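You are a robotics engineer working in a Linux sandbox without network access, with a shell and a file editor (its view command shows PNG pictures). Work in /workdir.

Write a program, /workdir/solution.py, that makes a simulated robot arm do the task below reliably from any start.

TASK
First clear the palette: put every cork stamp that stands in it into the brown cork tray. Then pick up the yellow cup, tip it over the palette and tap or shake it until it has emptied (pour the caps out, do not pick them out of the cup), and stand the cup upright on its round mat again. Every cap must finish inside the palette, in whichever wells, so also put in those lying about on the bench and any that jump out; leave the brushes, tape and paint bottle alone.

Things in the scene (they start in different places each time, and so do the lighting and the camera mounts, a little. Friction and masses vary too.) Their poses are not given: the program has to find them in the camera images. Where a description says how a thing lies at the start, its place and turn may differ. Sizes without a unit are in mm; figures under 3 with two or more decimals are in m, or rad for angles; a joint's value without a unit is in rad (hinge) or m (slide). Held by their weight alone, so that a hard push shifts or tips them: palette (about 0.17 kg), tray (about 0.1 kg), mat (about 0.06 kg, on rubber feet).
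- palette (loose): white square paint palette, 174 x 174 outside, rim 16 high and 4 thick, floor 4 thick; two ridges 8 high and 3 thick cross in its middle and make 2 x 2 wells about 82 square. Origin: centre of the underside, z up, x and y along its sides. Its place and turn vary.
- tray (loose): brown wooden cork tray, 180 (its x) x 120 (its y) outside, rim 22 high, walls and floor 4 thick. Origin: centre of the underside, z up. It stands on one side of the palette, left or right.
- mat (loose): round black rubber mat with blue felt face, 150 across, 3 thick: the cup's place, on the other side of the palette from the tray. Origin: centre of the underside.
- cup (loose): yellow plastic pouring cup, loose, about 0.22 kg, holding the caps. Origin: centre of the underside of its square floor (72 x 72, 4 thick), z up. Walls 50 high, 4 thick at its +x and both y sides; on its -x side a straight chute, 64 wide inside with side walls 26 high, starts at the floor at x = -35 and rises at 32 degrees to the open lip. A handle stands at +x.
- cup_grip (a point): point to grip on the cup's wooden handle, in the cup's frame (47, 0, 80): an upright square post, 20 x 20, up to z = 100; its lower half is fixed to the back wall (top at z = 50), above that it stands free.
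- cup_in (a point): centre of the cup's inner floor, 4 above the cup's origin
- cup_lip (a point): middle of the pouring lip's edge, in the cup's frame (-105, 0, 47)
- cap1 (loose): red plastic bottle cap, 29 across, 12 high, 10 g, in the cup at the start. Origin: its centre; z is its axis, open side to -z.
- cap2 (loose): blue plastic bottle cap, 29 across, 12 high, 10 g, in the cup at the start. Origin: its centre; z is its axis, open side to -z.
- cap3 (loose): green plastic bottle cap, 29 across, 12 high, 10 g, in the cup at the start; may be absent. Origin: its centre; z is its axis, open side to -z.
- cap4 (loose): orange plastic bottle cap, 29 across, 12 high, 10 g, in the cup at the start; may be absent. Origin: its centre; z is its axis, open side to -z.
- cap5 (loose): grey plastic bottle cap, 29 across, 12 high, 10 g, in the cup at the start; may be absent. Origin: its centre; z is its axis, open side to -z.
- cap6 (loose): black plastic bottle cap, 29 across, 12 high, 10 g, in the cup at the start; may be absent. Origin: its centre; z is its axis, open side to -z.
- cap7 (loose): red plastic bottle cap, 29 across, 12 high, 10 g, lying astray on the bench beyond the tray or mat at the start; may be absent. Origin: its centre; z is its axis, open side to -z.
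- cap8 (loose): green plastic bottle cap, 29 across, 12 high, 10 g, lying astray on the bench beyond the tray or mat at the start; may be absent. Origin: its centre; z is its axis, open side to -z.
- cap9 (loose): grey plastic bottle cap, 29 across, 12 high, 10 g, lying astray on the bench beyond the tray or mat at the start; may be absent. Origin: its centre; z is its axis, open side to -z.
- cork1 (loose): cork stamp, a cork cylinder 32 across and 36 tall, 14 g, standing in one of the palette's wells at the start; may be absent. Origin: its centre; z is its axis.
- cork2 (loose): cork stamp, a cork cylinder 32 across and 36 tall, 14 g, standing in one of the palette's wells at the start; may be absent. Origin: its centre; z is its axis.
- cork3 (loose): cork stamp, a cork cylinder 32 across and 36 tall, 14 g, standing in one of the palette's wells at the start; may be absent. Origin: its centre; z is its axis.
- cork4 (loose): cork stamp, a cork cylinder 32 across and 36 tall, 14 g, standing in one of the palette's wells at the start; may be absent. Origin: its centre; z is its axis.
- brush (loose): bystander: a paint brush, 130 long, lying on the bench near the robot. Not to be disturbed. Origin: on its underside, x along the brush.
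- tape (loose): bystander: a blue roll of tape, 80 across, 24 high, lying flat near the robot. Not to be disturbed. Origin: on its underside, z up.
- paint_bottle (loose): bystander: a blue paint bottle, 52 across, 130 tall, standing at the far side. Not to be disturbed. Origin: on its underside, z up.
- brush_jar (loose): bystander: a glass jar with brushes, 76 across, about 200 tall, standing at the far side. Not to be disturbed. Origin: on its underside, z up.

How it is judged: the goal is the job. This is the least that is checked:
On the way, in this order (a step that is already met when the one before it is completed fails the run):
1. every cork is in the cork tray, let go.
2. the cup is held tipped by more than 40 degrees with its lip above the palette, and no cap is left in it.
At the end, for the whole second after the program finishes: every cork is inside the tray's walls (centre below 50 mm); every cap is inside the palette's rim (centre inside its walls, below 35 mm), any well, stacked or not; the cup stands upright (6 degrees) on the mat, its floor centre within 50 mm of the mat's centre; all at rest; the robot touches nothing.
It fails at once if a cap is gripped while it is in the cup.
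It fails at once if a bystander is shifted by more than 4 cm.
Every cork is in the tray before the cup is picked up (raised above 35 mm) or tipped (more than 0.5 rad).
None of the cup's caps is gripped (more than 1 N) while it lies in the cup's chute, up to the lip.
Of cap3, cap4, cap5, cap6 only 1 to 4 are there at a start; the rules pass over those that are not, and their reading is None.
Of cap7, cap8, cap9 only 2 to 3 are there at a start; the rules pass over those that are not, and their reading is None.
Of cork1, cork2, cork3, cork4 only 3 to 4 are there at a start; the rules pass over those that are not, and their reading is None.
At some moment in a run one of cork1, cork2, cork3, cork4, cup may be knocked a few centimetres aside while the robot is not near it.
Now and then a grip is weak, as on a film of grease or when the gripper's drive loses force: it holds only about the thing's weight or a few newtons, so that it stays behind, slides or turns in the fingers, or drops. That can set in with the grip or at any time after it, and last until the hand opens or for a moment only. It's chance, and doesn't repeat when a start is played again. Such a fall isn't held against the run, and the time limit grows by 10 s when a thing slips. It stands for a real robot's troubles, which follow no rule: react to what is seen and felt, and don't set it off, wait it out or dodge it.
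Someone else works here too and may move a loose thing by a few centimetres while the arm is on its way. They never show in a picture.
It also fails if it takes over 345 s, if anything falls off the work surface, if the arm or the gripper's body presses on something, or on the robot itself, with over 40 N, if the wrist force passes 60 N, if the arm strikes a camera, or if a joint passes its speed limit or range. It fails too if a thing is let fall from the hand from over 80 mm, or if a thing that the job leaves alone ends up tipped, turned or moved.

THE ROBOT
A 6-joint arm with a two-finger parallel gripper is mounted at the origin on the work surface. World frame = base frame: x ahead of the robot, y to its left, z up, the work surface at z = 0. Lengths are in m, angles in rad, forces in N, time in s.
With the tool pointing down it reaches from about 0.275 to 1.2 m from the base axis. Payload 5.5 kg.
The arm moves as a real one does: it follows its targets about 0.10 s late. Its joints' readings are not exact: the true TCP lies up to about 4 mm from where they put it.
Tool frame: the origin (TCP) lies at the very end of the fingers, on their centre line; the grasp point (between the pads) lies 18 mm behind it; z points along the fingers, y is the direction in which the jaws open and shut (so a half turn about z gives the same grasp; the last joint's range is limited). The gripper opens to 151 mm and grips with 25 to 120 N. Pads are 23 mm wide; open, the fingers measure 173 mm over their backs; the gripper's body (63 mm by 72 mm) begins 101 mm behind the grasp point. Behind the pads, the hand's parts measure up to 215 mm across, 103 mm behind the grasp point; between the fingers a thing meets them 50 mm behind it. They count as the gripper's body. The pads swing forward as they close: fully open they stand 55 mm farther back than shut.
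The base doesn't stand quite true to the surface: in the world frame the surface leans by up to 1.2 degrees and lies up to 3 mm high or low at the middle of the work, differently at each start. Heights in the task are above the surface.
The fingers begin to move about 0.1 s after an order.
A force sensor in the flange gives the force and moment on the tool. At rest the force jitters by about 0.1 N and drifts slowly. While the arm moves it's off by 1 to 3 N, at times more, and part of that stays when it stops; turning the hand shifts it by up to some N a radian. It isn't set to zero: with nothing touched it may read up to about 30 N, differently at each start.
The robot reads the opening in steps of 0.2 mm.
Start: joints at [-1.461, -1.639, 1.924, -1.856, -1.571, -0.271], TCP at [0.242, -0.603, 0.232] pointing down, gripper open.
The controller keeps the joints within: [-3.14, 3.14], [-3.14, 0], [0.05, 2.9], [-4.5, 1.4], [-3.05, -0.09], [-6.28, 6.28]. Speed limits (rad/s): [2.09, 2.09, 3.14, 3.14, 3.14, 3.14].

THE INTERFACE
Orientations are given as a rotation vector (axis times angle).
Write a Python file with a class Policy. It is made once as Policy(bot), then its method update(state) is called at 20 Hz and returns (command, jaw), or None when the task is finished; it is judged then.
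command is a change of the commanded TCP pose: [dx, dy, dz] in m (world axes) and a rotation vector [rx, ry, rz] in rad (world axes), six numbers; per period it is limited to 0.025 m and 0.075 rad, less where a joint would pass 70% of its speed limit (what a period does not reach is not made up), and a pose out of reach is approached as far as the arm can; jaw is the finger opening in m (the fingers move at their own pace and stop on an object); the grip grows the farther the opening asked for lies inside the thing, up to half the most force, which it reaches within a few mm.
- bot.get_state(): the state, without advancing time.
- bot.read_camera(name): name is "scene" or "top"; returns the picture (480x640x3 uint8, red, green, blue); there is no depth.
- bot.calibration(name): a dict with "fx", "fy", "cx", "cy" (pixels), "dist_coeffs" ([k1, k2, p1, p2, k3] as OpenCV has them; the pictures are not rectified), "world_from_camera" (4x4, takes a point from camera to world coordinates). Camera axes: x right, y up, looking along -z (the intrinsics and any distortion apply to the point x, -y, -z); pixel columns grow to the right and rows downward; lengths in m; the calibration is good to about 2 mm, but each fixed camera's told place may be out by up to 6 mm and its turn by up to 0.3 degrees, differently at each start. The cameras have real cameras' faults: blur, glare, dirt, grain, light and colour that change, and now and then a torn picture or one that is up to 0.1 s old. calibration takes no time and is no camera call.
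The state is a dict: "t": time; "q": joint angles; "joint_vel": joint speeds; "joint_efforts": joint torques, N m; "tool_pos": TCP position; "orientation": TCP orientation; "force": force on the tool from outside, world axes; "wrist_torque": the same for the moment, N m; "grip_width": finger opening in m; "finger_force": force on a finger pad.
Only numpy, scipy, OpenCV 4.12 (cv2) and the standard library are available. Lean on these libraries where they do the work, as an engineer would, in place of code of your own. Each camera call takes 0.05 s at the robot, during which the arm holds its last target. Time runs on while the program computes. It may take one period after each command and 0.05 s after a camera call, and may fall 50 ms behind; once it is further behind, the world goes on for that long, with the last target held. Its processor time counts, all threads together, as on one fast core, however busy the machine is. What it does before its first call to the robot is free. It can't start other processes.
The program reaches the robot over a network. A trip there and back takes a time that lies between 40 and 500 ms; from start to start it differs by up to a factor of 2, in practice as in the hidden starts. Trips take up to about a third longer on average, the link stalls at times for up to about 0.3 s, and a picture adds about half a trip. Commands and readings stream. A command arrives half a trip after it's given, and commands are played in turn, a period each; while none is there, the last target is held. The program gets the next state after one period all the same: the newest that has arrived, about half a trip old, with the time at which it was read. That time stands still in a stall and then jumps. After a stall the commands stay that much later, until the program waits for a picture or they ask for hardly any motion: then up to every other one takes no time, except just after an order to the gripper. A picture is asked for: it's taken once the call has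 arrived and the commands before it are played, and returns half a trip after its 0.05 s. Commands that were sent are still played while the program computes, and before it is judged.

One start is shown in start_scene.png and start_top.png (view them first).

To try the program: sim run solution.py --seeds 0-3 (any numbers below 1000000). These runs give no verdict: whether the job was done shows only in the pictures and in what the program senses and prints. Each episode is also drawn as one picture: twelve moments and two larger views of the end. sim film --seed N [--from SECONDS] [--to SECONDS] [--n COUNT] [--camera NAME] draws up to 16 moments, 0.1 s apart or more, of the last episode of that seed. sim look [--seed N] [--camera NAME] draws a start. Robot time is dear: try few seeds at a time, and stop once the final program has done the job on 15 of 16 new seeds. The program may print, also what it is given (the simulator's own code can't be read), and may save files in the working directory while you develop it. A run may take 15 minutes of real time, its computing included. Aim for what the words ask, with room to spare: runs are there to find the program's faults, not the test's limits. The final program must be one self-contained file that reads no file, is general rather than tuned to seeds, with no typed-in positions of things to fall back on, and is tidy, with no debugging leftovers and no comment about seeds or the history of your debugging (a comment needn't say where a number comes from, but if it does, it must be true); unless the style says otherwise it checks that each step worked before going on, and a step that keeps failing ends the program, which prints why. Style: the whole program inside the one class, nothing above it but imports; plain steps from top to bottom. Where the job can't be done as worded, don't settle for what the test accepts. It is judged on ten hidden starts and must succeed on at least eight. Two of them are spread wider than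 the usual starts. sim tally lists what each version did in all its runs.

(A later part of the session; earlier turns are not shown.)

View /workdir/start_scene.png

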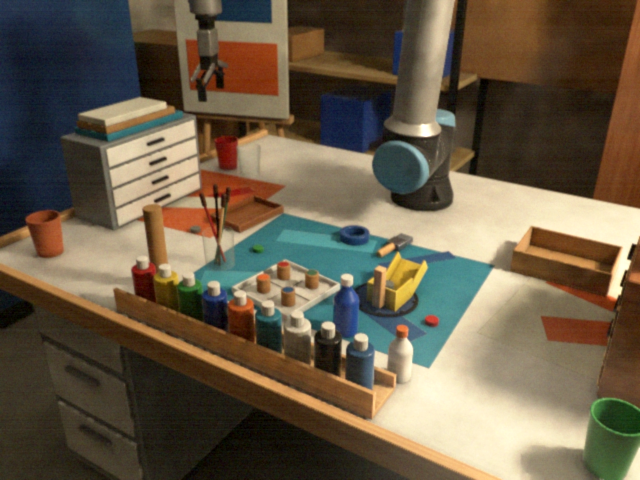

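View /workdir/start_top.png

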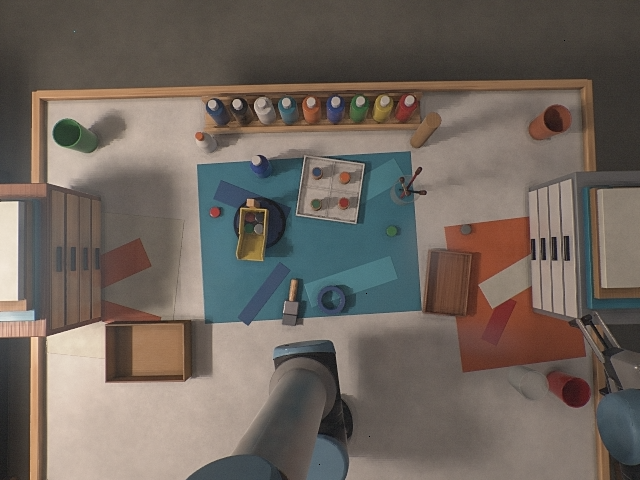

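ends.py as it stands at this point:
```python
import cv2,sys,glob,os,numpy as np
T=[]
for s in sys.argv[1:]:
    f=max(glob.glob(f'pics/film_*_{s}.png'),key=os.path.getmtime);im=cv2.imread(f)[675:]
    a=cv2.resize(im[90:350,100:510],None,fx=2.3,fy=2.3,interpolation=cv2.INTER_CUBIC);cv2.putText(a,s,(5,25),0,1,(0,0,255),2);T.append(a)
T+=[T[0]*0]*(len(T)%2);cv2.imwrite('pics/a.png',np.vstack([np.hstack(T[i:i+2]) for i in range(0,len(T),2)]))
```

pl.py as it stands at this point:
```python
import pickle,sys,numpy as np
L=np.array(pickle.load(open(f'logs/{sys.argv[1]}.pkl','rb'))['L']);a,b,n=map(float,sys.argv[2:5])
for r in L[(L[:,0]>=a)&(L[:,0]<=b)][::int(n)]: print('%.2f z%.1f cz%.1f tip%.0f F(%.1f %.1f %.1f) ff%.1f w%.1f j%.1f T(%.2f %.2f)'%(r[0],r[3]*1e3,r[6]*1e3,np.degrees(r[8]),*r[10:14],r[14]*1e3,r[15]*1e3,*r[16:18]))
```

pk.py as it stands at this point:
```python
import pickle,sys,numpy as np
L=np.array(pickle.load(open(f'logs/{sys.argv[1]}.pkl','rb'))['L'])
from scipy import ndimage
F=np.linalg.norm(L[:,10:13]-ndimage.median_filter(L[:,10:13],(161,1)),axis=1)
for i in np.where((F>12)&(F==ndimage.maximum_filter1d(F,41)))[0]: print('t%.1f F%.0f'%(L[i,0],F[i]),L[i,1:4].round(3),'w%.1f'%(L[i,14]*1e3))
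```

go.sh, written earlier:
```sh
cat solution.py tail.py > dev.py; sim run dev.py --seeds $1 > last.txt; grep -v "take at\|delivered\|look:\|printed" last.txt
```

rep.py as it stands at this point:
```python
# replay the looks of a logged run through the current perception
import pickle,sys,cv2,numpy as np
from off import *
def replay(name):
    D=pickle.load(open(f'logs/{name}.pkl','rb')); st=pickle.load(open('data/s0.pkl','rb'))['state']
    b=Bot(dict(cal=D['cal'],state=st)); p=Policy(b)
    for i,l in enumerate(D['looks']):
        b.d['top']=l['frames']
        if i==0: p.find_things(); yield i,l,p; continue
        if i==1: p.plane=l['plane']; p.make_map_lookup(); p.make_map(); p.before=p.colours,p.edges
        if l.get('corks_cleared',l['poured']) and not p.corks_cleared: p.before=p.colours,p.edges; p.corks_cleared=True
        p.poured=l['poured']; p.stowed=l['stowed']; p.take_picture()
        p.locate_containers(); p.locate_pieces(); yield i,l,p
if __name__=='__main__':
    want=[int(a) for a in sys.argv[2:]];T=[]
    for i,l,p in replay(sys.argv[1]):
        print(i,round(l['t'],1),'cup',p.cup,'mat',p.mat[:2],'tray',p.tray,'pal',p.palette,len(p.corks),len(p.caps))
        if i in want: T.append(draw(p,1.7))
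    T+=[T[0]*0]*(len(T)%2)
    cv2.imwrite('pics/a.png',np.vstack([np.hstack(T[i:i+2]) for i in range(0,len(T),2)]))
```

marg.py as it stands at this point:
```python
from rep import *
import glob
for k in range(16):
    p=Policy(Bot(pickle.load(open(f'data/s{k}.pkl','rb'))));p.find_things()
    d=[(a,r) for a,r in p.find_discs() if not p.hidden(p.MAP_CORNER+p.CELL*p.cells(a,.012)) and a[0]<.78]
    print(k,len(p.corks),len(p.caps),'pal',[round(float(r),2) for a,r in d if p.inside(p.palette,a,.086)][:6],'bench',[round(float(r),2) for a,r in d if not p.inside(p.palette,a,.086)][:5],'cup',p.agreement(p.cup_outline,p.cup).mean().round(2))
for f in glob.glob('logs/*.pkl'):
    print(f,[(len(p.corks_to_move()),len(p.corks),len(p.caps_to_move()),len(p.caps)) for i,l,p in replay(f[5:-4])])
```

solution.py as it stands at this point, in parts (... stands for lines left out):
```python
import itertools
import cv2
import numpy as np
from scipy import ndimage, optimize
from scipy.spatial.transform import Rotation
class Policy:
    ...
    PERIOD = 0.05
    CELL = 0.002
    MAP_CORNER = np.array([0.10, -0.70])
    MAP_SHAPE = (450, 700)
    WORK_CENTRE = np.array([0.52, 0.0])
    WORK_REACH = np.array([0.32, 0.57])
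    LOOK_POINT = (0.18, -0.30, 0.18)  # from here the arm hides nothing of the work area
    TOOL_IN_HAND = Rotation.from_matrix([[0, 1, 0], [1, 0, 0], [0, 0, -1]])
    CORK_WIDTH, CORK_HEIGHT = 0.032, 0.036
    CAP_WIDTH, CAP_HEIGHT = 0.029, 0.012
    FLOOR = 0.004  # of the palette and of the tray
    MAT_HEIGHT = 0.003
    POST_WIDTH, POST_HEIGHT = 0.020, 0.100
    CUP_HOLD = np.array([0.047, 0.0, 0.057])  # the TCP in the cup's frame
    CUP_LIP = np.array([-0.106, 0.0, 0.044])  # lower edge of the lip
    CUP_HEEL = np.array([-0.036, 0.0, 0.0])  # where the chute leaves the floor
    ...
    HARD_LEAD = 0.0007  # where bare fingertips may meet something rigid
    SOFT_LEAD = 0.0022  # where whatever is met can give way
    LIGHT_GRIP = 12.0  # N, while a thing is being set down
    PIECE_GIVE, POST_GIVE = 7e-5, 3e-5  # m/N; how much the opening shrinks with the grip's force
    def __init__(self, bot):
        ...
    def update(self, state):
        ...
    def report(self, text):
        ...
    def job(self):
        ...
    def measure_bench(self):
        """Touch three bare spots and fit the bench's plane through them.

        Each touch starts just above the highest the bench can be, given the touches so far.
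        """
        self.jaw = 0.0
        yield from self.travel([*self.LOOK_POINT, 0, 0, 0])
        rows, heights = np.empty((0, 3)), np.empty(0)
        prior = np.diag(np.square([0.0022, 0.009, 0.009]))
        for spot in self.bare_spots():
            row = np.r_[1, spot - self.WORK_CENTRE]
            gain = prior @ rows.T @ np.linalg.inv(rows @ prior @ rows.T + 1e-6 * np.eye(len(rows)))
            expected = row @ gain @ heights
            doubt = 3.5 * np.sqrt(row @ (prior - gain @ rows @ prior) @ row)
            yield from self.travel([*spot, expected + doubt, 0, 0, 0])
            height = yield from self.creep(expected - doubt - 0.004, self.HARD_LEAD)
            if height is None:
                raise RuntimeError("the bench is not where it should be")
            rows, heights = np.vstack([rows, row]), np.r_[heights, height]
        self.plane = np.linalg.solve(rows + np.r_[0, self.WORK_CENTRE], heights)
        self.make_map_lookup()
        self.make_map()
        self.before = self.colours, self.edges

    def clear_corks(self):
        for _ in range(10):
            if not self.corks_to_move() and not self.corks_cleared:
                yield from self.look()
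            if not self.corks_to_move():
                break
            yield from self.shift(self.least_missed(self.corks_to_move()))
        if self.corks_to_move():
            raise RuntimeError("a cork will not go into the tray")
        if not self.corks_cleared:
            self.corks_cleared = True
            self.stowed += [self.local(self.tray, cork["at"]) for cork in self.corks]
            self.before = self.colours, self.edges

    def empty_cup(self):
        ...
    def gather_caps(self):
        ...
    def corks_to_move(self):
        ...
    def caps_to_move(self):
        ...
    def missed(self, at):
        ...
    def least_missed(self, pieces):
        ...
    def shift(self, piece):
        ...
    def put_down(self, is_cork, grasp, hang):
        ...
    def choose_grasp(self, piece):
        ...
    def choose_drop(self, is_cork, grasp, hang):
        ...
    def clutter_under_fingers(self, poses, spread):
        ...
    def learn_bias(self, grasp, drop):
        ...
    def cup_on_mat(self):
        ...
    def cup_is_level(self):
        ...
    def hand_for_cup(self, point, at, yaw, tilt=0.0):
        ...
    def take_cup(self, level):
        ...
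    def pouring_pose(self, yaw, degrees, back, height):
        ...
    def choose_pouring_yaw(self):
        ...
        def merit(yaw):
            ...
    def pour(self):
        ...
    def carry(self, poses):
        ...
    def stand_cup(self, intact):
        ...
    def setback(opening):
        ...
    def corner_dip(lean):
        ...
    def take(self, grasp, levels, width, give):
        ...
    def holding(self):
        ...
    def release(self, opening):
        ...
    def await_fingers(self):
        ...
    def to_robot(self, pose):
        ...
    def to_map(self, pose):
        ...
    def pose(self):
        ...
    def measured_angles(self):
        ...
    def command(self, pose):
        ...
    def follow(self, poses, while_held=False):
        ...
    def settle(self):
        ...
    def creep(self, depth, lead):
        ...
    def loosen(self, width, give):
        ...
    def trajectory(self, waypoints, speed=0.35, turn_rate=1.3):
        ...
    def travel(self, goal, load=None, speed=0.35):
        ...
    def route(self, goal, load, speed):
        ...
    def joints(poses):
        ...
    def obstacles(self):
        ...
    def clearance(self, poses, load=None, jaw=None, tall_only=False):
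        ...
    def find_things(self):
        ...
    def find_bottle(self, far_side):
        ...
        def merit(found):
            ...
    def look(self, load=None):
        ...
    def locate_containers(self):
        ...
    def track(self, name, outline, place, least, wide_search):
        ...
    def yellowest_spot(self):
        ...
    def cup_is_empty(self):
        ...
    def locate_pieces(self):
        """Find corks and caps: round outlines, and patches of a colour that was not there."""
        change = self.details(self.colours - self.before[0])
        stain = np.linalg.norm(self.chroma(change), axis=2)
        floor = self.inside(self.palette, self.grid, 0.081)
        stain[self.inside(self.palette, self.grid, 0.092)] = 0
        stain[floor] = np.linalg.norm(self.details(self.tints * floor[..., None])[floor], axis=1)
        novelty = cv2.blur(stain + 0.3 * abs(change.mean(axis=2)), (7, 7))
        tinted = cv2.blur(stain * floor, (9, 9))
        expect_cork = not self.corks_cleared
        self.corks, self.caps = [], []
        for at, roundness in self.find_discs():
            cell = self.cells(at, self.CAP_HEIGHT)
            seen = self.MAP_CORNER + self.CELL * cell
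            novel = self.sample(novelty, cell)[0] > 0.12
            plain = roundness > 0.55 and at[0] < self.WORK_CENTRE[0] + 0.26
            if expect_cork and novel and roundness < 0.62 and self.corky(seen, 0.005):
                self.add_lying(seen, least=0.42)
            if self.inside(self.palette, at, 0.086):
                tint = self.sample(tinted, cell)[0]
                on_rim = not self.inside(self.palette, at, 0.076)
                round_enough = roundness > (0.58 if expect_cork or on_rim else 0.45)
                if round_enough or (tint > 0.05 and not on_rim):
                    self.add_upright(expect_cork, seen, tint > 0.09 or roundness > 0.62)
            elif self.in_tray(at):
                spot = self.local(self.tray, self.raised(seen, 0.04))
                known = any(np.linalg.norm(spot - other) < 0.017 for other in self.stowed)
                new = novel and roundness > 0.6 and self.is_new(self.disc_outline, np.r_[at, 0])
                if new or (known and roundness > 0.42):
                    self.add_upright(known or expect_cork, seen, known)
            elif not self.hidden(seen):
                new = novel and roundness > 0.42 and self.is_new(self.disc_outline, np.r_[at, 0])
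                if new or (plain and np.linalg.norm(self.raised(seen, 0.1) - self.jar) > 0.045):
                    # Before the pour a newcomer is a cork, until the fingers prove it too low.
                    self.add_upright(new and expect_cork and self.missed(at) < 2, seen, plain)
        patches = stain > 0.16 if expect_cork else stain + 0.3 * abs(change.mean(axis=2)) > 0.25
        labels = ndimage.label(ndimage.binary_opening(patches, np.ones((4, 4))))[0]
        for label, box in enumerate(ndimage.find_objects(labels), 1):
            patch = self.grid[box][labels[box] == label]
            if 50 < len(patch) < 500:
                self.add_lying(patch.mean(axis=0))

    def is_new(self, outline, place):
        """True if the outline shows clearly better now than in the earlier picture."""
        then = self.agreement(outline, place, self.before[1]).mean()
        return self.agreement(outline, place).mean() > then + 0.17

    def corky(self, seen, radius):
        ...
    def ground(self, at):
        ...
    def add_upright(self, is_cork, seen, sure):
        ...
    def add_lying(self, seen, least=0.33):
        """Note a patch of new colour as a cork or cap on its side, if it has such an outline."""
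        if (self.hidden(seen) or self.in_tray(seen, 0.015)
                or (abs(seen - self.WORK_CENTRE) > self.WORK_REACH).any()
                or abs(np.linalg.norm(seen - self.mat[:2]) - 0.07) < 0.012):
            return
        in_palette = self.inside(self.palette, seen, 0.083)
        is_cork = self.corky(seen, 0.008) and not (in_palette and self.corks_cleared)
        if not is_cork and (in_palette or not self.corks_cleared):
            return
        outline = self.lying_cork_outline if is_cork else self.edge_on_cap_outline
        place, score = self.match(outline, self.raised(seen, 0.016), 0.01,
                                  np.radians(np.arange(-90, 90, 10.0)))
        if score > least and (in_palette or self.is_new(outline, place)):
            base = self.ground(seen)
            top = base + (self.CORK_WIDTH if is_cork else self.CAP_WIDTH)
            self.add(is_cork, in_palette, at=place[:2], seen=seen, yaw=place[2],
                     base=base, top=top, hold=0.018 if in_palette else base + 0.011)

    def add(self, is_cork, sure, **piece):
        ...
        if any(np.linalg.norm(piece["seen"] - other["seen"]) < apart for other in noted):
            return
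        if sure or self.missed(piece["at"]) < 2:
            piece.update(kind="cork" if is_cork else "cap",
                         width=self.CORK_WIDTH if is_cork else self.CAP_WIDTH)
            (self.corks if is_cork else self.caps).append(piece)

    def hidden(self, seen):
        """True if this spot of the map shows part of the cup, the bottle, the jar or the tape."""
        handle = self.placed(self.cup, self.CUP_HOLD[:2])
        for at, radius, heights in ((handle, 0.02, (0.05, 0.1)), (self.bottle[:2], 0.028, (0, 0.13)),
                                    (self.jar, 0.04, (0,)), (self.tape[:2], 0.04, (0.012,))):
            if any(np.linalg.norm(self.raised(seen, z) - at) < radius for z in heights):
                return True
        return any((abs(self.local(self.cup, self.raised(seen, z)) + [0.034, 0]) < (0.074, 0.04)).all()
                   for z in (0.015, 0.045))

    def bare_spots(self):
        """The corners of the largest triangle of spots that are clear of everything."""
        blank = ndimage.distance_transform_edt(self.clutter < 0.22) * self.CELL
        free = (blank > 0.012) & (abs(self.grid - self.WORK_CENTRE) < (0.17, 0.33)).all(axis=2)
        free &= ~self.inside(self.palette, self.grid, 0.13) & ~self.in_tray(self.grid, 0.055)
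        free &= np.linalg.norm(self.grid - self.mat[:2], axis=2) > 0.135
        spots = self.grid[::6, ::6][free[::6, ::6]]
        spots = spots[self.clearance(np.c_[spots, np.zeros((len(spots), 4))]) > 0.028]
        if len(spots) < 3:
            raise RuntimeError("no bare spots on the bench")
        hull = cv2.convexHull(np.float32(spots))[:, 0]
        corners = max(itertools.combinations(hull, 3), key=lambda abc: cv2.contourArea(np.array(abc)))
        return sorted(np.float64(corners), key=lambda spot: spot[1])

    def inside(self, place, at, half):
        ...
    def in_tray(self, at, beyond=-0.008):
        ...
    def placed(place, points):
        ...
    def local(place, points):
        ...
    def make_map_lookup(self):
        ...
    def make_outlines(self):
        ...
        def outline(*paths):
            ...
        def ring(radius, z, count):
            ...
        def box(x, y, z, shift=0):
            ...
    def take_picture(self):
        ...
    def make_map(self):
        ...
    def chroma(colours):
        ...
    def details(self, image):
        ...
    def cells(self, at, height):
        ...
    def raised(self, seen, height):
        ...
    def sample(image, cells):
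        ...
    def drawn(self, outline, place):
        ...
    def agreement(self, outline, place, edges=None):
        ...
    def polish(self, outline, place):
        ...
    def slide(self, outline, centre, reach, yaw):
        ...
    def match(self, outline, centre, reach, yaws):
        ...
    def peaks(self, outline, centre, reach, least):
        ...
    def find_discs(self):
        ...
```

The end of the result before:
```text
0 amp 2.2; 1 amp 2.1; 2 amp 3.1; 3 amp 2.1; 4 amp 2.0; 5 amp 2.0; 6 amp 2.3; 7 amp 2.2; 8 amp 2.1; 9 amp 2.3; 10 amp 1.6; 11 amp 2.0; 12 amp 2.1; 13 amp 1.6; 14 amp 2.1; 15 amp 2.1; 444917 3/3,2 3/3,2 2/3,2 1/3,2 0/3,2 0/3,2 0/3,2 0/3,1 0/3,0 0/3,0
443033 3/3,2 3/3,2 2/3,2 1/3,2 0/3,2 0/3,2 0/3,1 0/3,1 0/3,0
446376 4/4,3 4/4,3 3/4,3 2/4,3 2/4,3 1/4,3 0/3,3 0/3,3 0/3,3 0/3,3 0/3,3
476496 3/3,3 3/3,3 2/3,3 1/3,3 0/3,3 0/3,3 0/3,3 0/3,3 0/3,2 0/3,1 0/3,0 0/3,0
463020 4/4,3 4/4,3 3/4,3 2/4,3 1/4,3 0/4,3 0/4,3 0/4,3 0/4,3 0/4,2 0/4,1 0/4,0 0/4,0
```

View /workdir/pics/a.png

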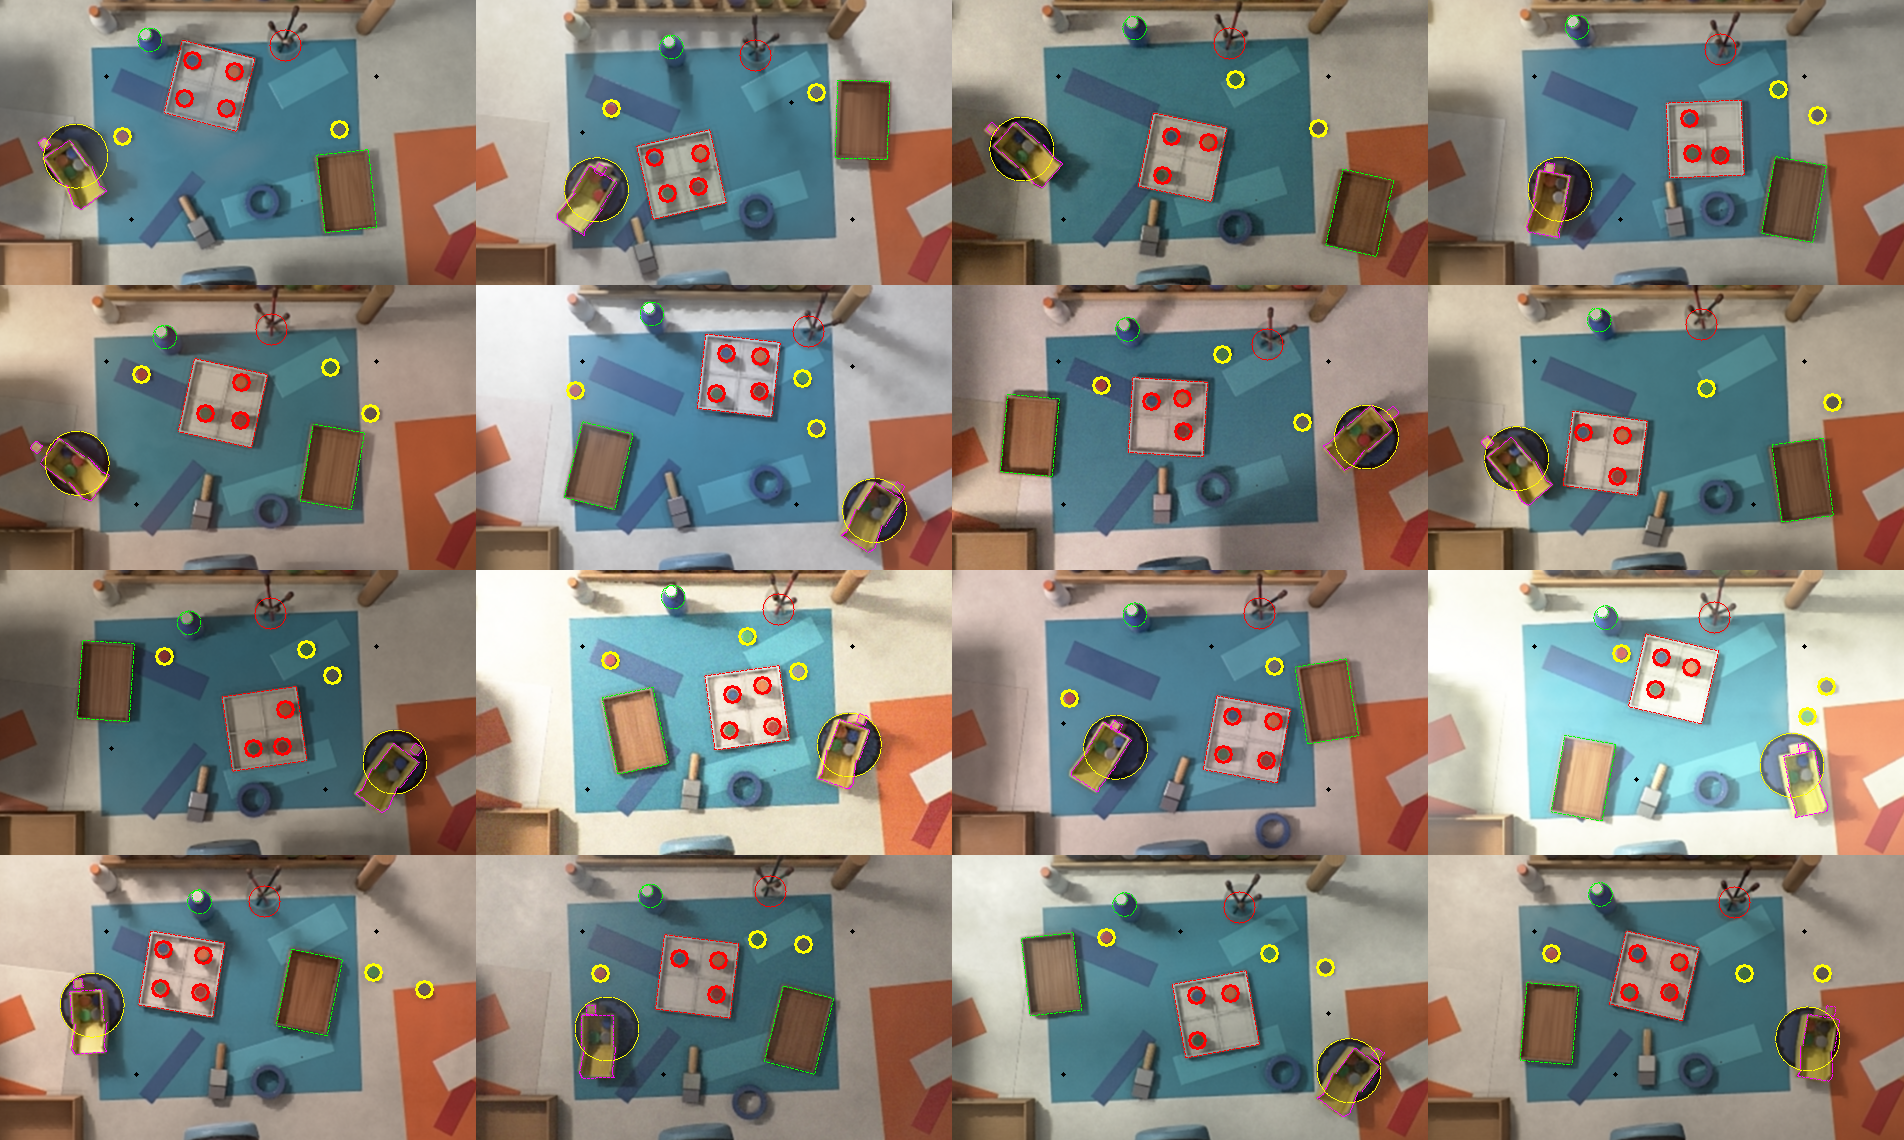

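```bash
cd /workdir; sed -i 's/start + 25:/start + 40:/' solution.py; for r in 200-203 204-207; do sim run solution.py --seeds $r | cut -c1-200 | grep -v "delivered\|printed\|drawn"; done; python3 ends.py 200 201 202 203 204 205 206 207
```

View /workdir/pics/a.png

```text
seed 200: ran (176.07 s, 5.47 s of it while the program computed)
  peaks (forces smoothed over 0.04 s; joint_speed as a share of its limit): {'wrist_N': 20.37, 'joint_speed': 0.55}
    111.5 s  cup tipped and shaken
    121.5 s  cup set down
    173.1 s  done: 3 corks seen in the tray, 6 caps seen in the palette, cup on its mat
seed 201: ran (192.57 s, 5.47 s of it while the program computed)
  peaks (forces smoothed over 0.04 s; joint_speed as a share of its limit): {'wrist_N': 26.19, 'joint_speed': 0.57}; upsets: ['cork4 knocked at 9.0 s']
    123.4 s  cup tipped and shaken
    133.9 s  cup set down
    173.3 s  no hold on the cap, looking again
    185.2 s  no hold on the cap, looking again
    189.5 s  done: 3 corks seen in the tray, 5 caps seen in the palette, cup on its mat
seed 202: ran (215.09 s, 6.72 s of it while the program computed)
  peaks (forces smoothed over 0.04 s; joint_speed as a share of its limit): {'wrist_N': 24.64, 'joint_speed': 0.57}; upsets: ['cork1 knocked at 28.2 s']
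     68.1 s  something is in the way, looking again
    123.5 s  cup tipped and shaken
    133.8 s  cup set down
    193.3 s  no hold on the cap, looking again
    206.9 s  no hold on the cap, looking again
    212.2 s  done: 3 corks seen in the tray, 6 caps seen in the palette, cup on its mat
seed 203: ran (234.63 s, 6.46 s of it while the program computed)
  peaks (forces smoothed over 0.04 s; joint_speed as a share of its limit): {'wrist_N': 24.88, 'joint_speed': 0.57}; upsets: ['cup knocked at 12.3 s', 'tray was moved 23 mm at 14.5 s']
    147.0 s  cup tipped and shaken
    160.4 s  cup set down
    191.6 s  cap slipped out
    231.4 s  done: 4 corks seen in the tray, 6 caps seen in the palette, cup on its mat
4 run
seed 204: ran (175.91 s, 5.11 s of it while the program computed)
  peaks (forces smoothed over 0.04 s; joint_speed as a share of its limit): {'wrist_N': 28.39, 'joint_speed': 0.58}; upsets: ['cork2 knocked at 20.0 s']
    111.1 s  cup tipped and shaken
    121.3 s  cup set down
    173.0 s  done: 3 corks seen in the tray, 4 caps seen in the palette, cup on its mat
seed 205: ran (194.63 s, 5.5 s of it while the program computed)
  peaks (forces smoothed over 0.04 s; joint_speed as a share of its limit): {'wrist_N': 26.75, 'joint_speed': 0.53}; upsets: ['cork2 knocked at 11.3 s', 'tray was moved 21 mm at 18.1 s']
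    124.9 s  cup tipped and shaken
    135.9 s  cup set down
    191.5 s  done: 3 corks seen in the tray, 6 caps seen in the palette, cup on its mat
seed 206: ran (215.96 s, 5.38 s of it while the program computed)
  peaks (forces smoothed over 0.04 s; joint_speed as a share of its limit): {'wrist_N': 21.06, 'joint_speed': 0.56}; upsets: ['tray was moved 22 mm at 7.4 s', 'cork4 knocked at 60.6 s']
    133.6 s  cup tipped and shaken
    145.5 s  cup set down
    212.5 s  done: 3 corks seen in the tray, 7 caps seen in the palette, cup on its mat
seed 207: ran (231.18 s, 5.2 s of it while the program computed)
  peaks (forces smoothed over 0.04 s; joint_speed as a share of its limit): {'wrist_N': 24.33, 'joint_speed': 0.57}; upsets: ['tray was moved 16 mm at 6.9 s', 'cork4 knocked at 38.5 s']
    156.3 s  cup tipped and shaken
    168.8 s  cup set down
    227.7 s  done: 4 corks seen in the tray, 5 caps seen in the palette, cup on its mat
4 run
```

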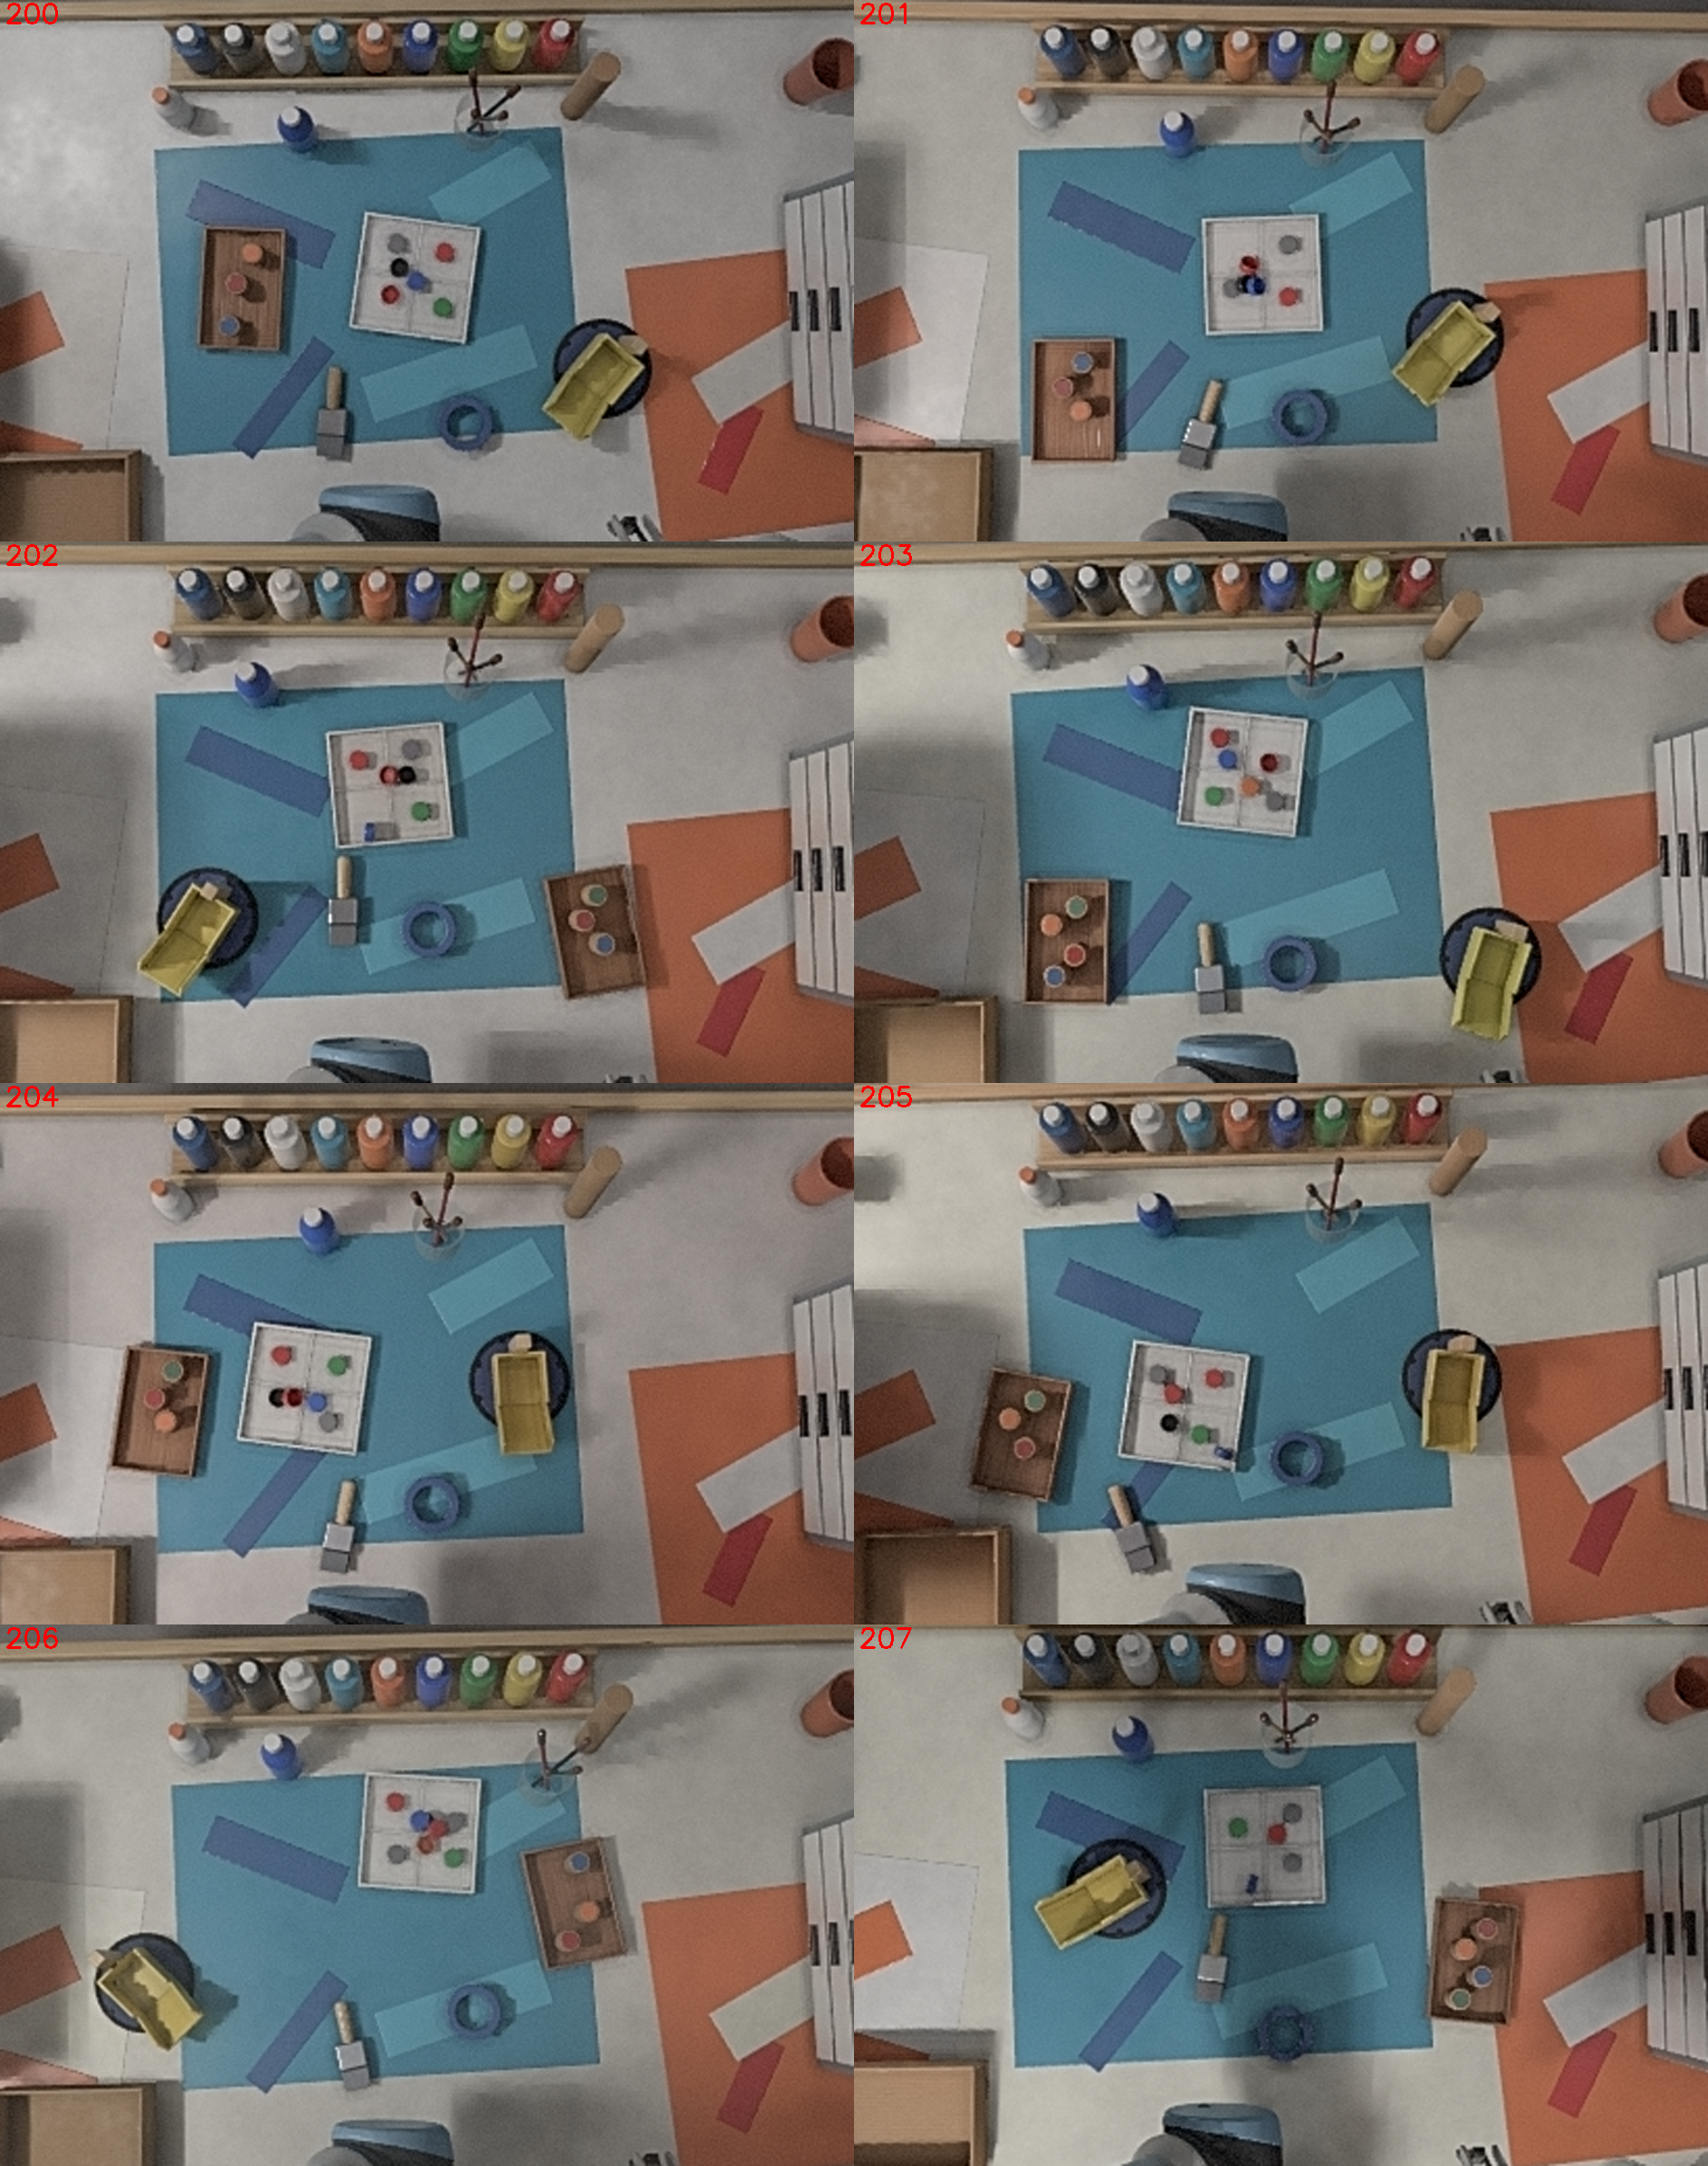

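```bash
cd /workdir; sh go.sh 201-202; grep "take at.*ff 0" last.txt; python3 - <<'E'
from rep import *
import re
T=[]
for n in re.findall(r'logs/(\d+)',open('last.txt').read()):
    R=[]
    for i,l,p in replay(n):
        R.append(draw(p,1.6))
        if p.poured: print(n,i,[(c['seen'].round(3).tolist(),c['yaw'] and round(c['yaw'],2)) for c in p.caps_to_move()]); 
        if p.poured and not D_ if (D_:=locals().get('seenp')==n) or True else 0: T+=[R[-2],R[-1]]; seenp=n
cv2.imwrite('pics/a.png',np.vstack([np.hstack(T[i:i+2]) for i in range(0,len(T),2)]))
E
```

View /workdir/pics/a.png

```text
seed 201: ran (192.25 s, 5.92 s of it while the program computed)
  peaks (forces smoothed over 0.04 s; joint_speed as a share of its limit): {'wrist_N': 23.66, 'joint_speed': 0.57}; upsets: ['cork4 knocked at 9.0 s']
    /workdir/logs/446103.pkl
    123.2 s  cup tipped and shaken
    133.6 s  cup set down ff 18
    174.5 s  no hold on the cap, looking again
    184.9 s  no hold on the cap, looking again
    189.2 s  done: 3 corks seen in the tray, 5 caps seen in the palette, cup on its mat
    plane [-0.006   0.0122  0.0119] bias [-0.001  -0.0007]
seed 202: ran (217.28 s, 7.01 s of it while the program computed)
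  peaks (forces smoothed over 0.04 s; joint_speed as a share of its limit): {'wrist_N': 26.44, 'joint_speed': 0.57}; upsets: ['cork1 knocked at 28.2 s']
    /workdir/logs/460400.pkl
     50.2 s  something is in the way, looking again
    123.4 s  cup tipped and shaken
    133.8 s  cup set down ff 18
    193.3 s  no hold on the cap, looking again
    209.1 s  no hold on the cap, looking again
    214.4 s  done: 3 corks seen in the tray, 4 caps seen in the palette, cup on its mat
    plane [ 0.0008 -0.0003  0.0045] bias [-0.     -0.0046]
seed 201 drawn, picture: /workdir/pics/film_55_201.png
seed 202 drawn, picture: /workdir/pics/film_55_202.png
2 run
    174.5 s    take at [ 0.423 -0.346  0.013 -0.706  0.     0.   ] -> w 57.8 ff 0
    184.9 s    take at [ 0.423 -0.346  0.013 -0.695  0.     0.   ] -> w 57.9 ff 0
    193.3 s    take at [ 0.3    0.298  0.012  1.419  0.    -0.2  ] -> w 57.8 ff 0
    209.1 s    take at [ 0.301  0.298  0.012  1.481  0.    -0.2  ] -> w 57.0 ff 0
446103 6 [([0.617, -0.212], None), ([0.601, 0.17], None), ([0.416, -0.338], -0.71)]
446103 7 [([0.601, 0.17], None), ([0.416, -0.338], -0.69)]
446103 8 [([0.417, -0.339], -0.71)]
446103 9 [([0.416, -0.338], -0.7)]
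446103 10 [([0.424, -0.346], -0.7)]
446103 11 [([0.424, -0.346], -0.68)]
460400 7 [([0.654, 0.224], None), ([0.625, -0.223], None), ([0.554, -0.409], None), ([0.304, 0.308], 1.41)]
460400 8 [([0.625, -0.222], None), ([0.554, -0.409], None), ([0.304, 0.308], -1.65)]
460400 9 [([0.554, -0.409], None), ([0.304, 0.308], 1.42)]
460400 10 [([0.304, 0.308], 1.42)]
460400 11 []
460400 12 [([0.304, 0.308], 1.48)]
460400 13 []
460400 14 []
```

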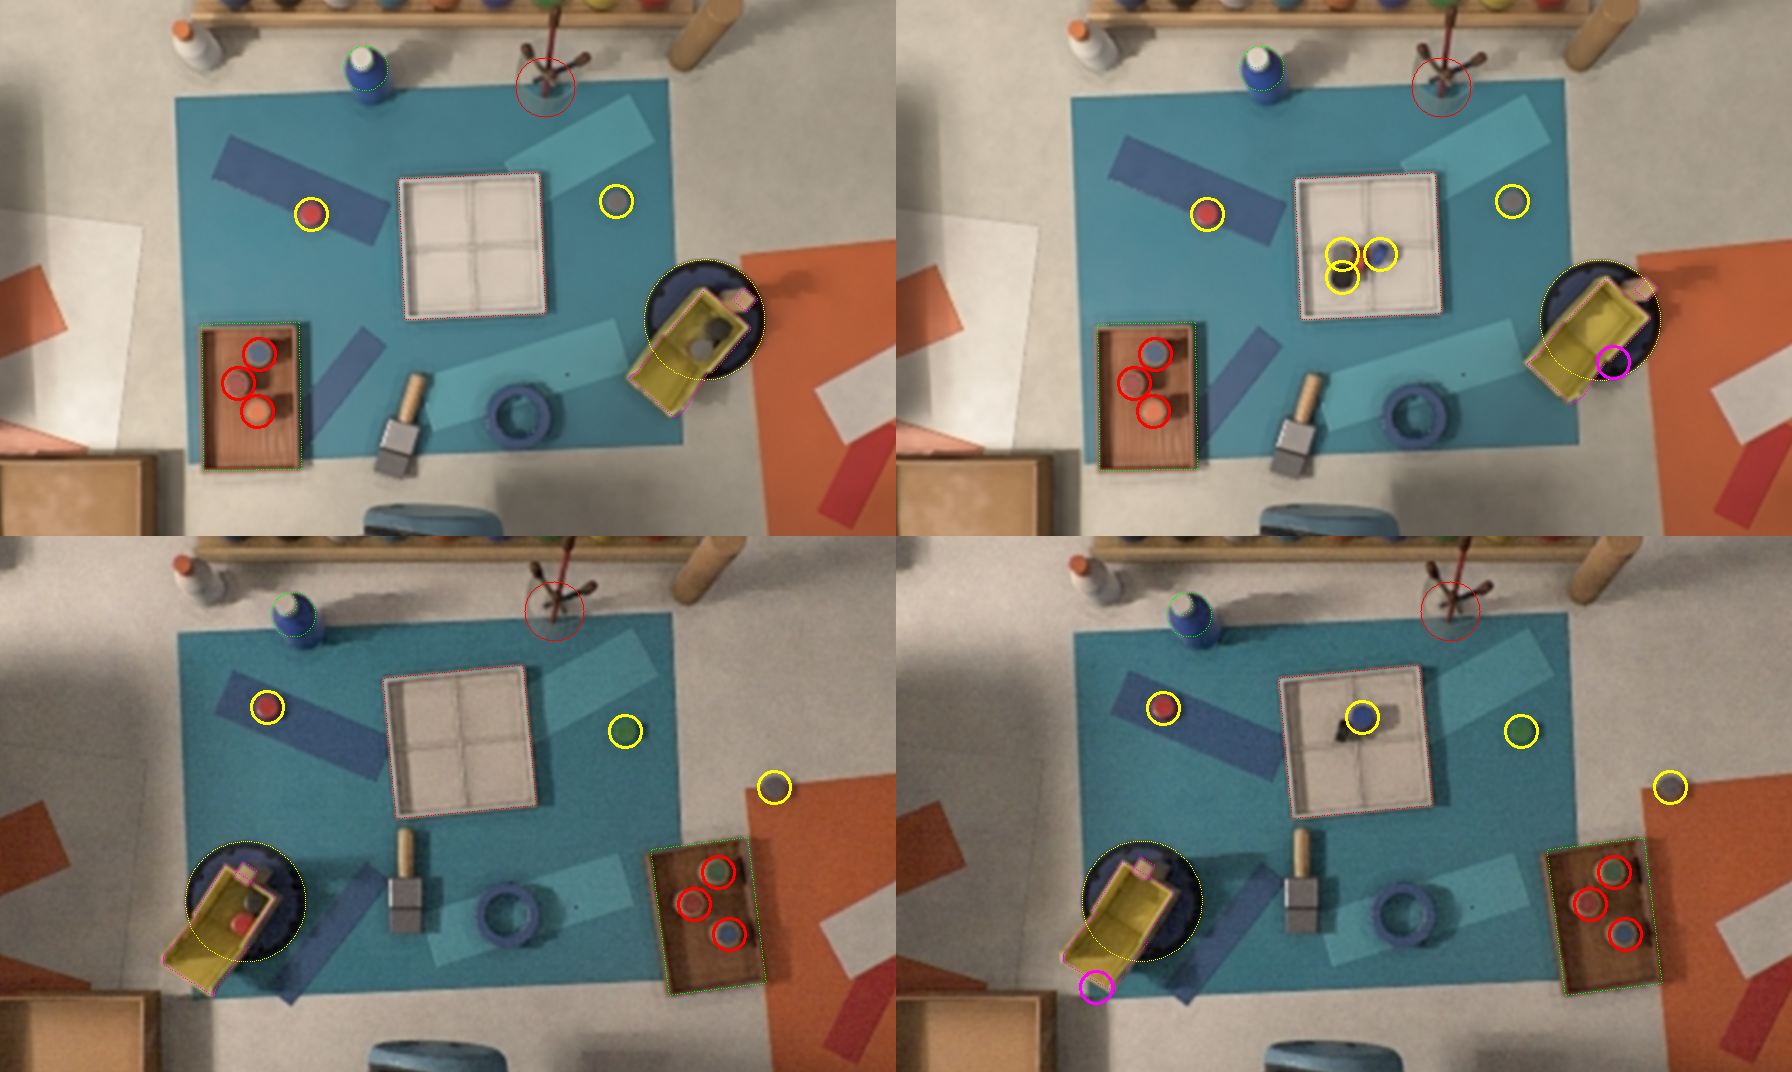

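```bash
cd /workdir; python3 - <<'E'
s=open('solution.py').read()
def R(a,b,n=1):
    global s
    assert s.count(a)==n,a
    s=s.replace(a,b)
R("self.before = self.colours, self.edges","self.remember_map()",3)
R("self.before[0]","self.earlier_colours");R("self.before[1]","self.earlier_edges")
R('''    def is_new(''','''    def remember_map(self):
        """Keep the present map, to tell later what has changed."""
        self.earlier_colours, self.earlier_edges, self.earlier_cup = self.colours, self.edges, self.cup

    def is_new(''')
i=s.index("    def hidden");j=s.index("    def bare_spots")
s=s[:i]+'''    def hidden(self, seen):
        """True if this spot of the map shows part of the cup, the bottle, the jar or the tape."""
        rounds = ((self.bottle[:2], 0.028, 0), (self.bottle[:2], 0.028, 0.13),
                  (self.jar, 0.04, 0), (self.tape[:2], 0.04, 0.012))
        return self.shows_cup(self.cup, seen, 0.004) or any(
            np.linalg.norm(self.raised(seen, z) - at) < radius for at, radius, z in rounds)

    def shows_cup(self, cup, seen, margin):
        """True if a cup standing at this place covers this spot of the map."""
        body, handle = ((-0.034, 0), (0.07, 0.036)), ((0.047, 0), (0.012, 0.012))
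        return any((abs(self.local(cup, self.raised(seen, z)) - centre) - margin < half).all()
                   for (centre, half), z in ((body, 0.015), (body, 0.045), (handle, 0.05), (handle, 0.1)))

'''+s[j:]
R("""        if (self.hidden(seen) or self.in_tray(seen, 0.015)
""","""        if (self.hidden(seen) or self.in_tray(seen, 0.015)
                or any(self.shows_cup(cup, seen, 0.015) for cup in (self.cup, self.earlier_cup))
""")
R("""                new = novel and roundness > 0.42 and self.is_new(self.disc_outline, np.r_[at, 0])
""","""                new = (novel and roundness > 0.42 and self.is_new(self.disc_outline, np.r_[at, 0])
                       and not self.shows_cup(self.earlier_cup, seen, 0.01))
""")
R("""        return any((abs(self.local(cup, self.raised(seen, z)) - centre) - margin < half).all()
                   for (centre, half), z in ((body, 0.015), (body, 0.045), (handle, 0.05), (handle, 0.1)))
""","""        parts = (body, 0.015), (body, 0.045), (handle, 0.05), (handle, 0.1)
        return any((abs(self.local(cup, self.raised(seen, z)) - centre) - margin < half).all()
                   for (centre, half), z in parts)
""")
open('solution.py','w').write(s)
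r=open('rep.py').read().replace("p.before=p.colours,p.edges","p.remember_map()");open('rep.py','w').write(r)
E
python3 - <<'E'
from rep import *
import glob
for f in glob.glob('logs/*.pkl'):
    print(f[5:11],' '.join('%d%s%d%s'%(len(p.corks_to_move()),'L'*sum(c['yaw'] is not None for c in p.corks+p.caps),len(p.caps_to_move()),'e' if p.cup_is_empty() else 'F') for i,l,p in replay(f[5:-4])))
E
grep -A12 "seed 202:" last.txt | cut -c1-120; python3 pl.py 460400 46 50.6 8; python3 pk.py 460400
```

```text
439403 42F 42F 32F 22F 12F 02F 02F 02F 02e 01e 00e 00e
433259 33F 33F 23F 13F 03F 03F 03F 03e 02e 01e 00e 00e
453895 42F 42F 32F 22F 12F 02F 02F 02e 01e 00e 00e
456456 42F 42F 32F 22F 12F 02F 02e 01e 00e
463020 43F 43F 33F 23F 13F 03F 03F 03F 03e 02e 01e 00e 00e
444917 32F 32F 22F 12F 02F 02F 02e 01e 00e 00e
489739 42F 42F 42F 32F 22F 12F 02F 02F 02F 02e 02e 02e 02e 02e 02e 02e
460400 33F 33F 23F 23F 13F 03F 03F 03e 02e 01e 00e 00e 00e 00e 00e
451618 33F 33F 23F 13F 03F 03e 02e 01e 00e
455743 33F 33F 33F 23F 13F 13F 05e 04e 03e 02e 02e 01e 00e 00e
446103 32F 32F 22F 12F 02F 02F 02e 01e 00e 00e 00e 00e
443033 32F 32F 22F 12F 02F 02e 01e 01e 00e
490637 33F 33F 23F 13F 03F 03F 03e 02e 01e 00e 00e
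421334 32F 32F 32F 22F 12F 02F 02F 02e 01e 00e 00e 00e
435811 32F 32F 22F 12F 02F 02e 01e 00e
476496 33F 33F 23F 13F 03F 03F 03e 03e 02e 01e 00e 00e
446376 43F 43F 33F 23F 23F 13F 03F 03F 03F 03F 03F
438952 43F 4L3F 3L3F 2L3F 2L3F 1L3F 1L3F 03F 03F 03e 02e 01e 00e 00e
484707 33F 33F 33F 23F 13F 03F 03F 04e 03e 02e 01e 00e 00e
seed 202: ran (217.28 s, 7.01 s of it while the program computed)
  peaks (forces smoothed over 0.04 s; joint_speed as a share of its limit): {'wrist_N': 26.44, 'joint_speed': 0.57}; ups
  printed:
    /workdir/logs/460400.pkl
      0.0 s  look: corks 3/3 caps 3/3 cupfill 1.00 bias [0. 0.]
     36.6 s  look: corks 3/3 caps 3/3 cupfill 1.00 bias [0. 0.]
     45.2 s    take at [ 0.567 -0.067  0.022 -0.524  0.     0.   ] -> w 27.3 ff 60
     50.2 s  something is in the way, looking again
     51.9 s  look: corks 2/2 caps 3/3 cupfill 1.00 bias [0. 0.]
     57.2 s  cork delivered ff 32
     59.7 s  look: corks 2/3 caps 3/3 cupfill 1.00 bias [0. 0.]
     68.8 s    take at [0.64  0.05  0.022 0.175 0.    0.   ] -> w 27.1 ff 60
     75.6 s  cork delivered ff 13
46.01 z56.6 cz57.4 tip0 F(-7.7 -11.7 12.3) ff58.7 w26.9 j21.0 T(0.18 -0.31)
46.41 z57.5 cz57.4 tip0 F(-9.1 -11.8 11.9) ff61.1 w25.9 j21.0 T(-0.03 -0.20)
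46.80 z57.4 cz47.0 tip0 F(-9.9 -12.8 12.1) ff61.1 w25.9 j21.0 T(-0.12 -0.16)
47.19 z46.1 cz45.4 tip0 F(-9.6 -11.3 11.4) ff61.1 w25.9 j21.0 T(-0.16 -0.13)
47.61 z44.3 cz43.0 tip0 F(-9.5 -11.6 11.5) ff38.6 w27.5 j29.2 T(-0.12 -0.17)
48.01 z41.9 cz40.4 tip0 F(-9.5 -11.3 11.5) ff22.0 w29.4 j29.2 T(-0.12 -0.17)
48.41 z39.5 cz37.9 tip0 F(-9.6 -12.1 12.0) ff22.0 w29.4 j29.2 T(-0.12 -0.17)
48.81 z37.2 cz35.4 tip0 F(-9.8 -11.6 12.0) ff22.0 w29.4 j29.2 T(-0.12 -0.17)
49.21 z34.9 cz33.1 tip0 F(-9.5 -12.2 11.9) ff22.0 w29.4 j29.2 T(-0.12 -0.16)
49.60 z32.7 cz30.8 tip0 F(-9.3 -11.8 12.2) ff22.0 w29.4 j29.2 T(-0.12 -0.17)
50.01 z30.4 cz28.5 tip0 F(-8.8 -11.3 12.1) ff22.0 w29.4 j29.2 T(-0.12 -0.17)
50.40 z29.2 cz35.2 tip0 F(-12.2 -6.5 35.2) ff23.8 w29.4 j21.0 T(1.79 0.91)
t16.8 F13 [ 0.688 -0.328 -0.001] w0.0
t24.9 F26 [0.352 0.104 0.001] w0.0
t33.4 F13 [ 0.688  0.308 -0.   ] w0.0
t45.1 F12 [ 0.567 -0.068  0.023] w27.3
t50.5 F28 [ 0.408 -0.295  0.029] w29.4
t57.5 F22 [ 0.409 -0.296  0.035] w27.1
t68.6 F24 [0.64  0.05  0.023] w27.7
t87.0 F13 [0.564 0.018 0.023] w27.3
t111.5 F16 [0.448 0.228 0.06 ] w18.2
t134.0 F20 [0.452 0.226 0.06 ] w19.4
t146.0 F24 [0.652 0.222 0.002] w25.7
```

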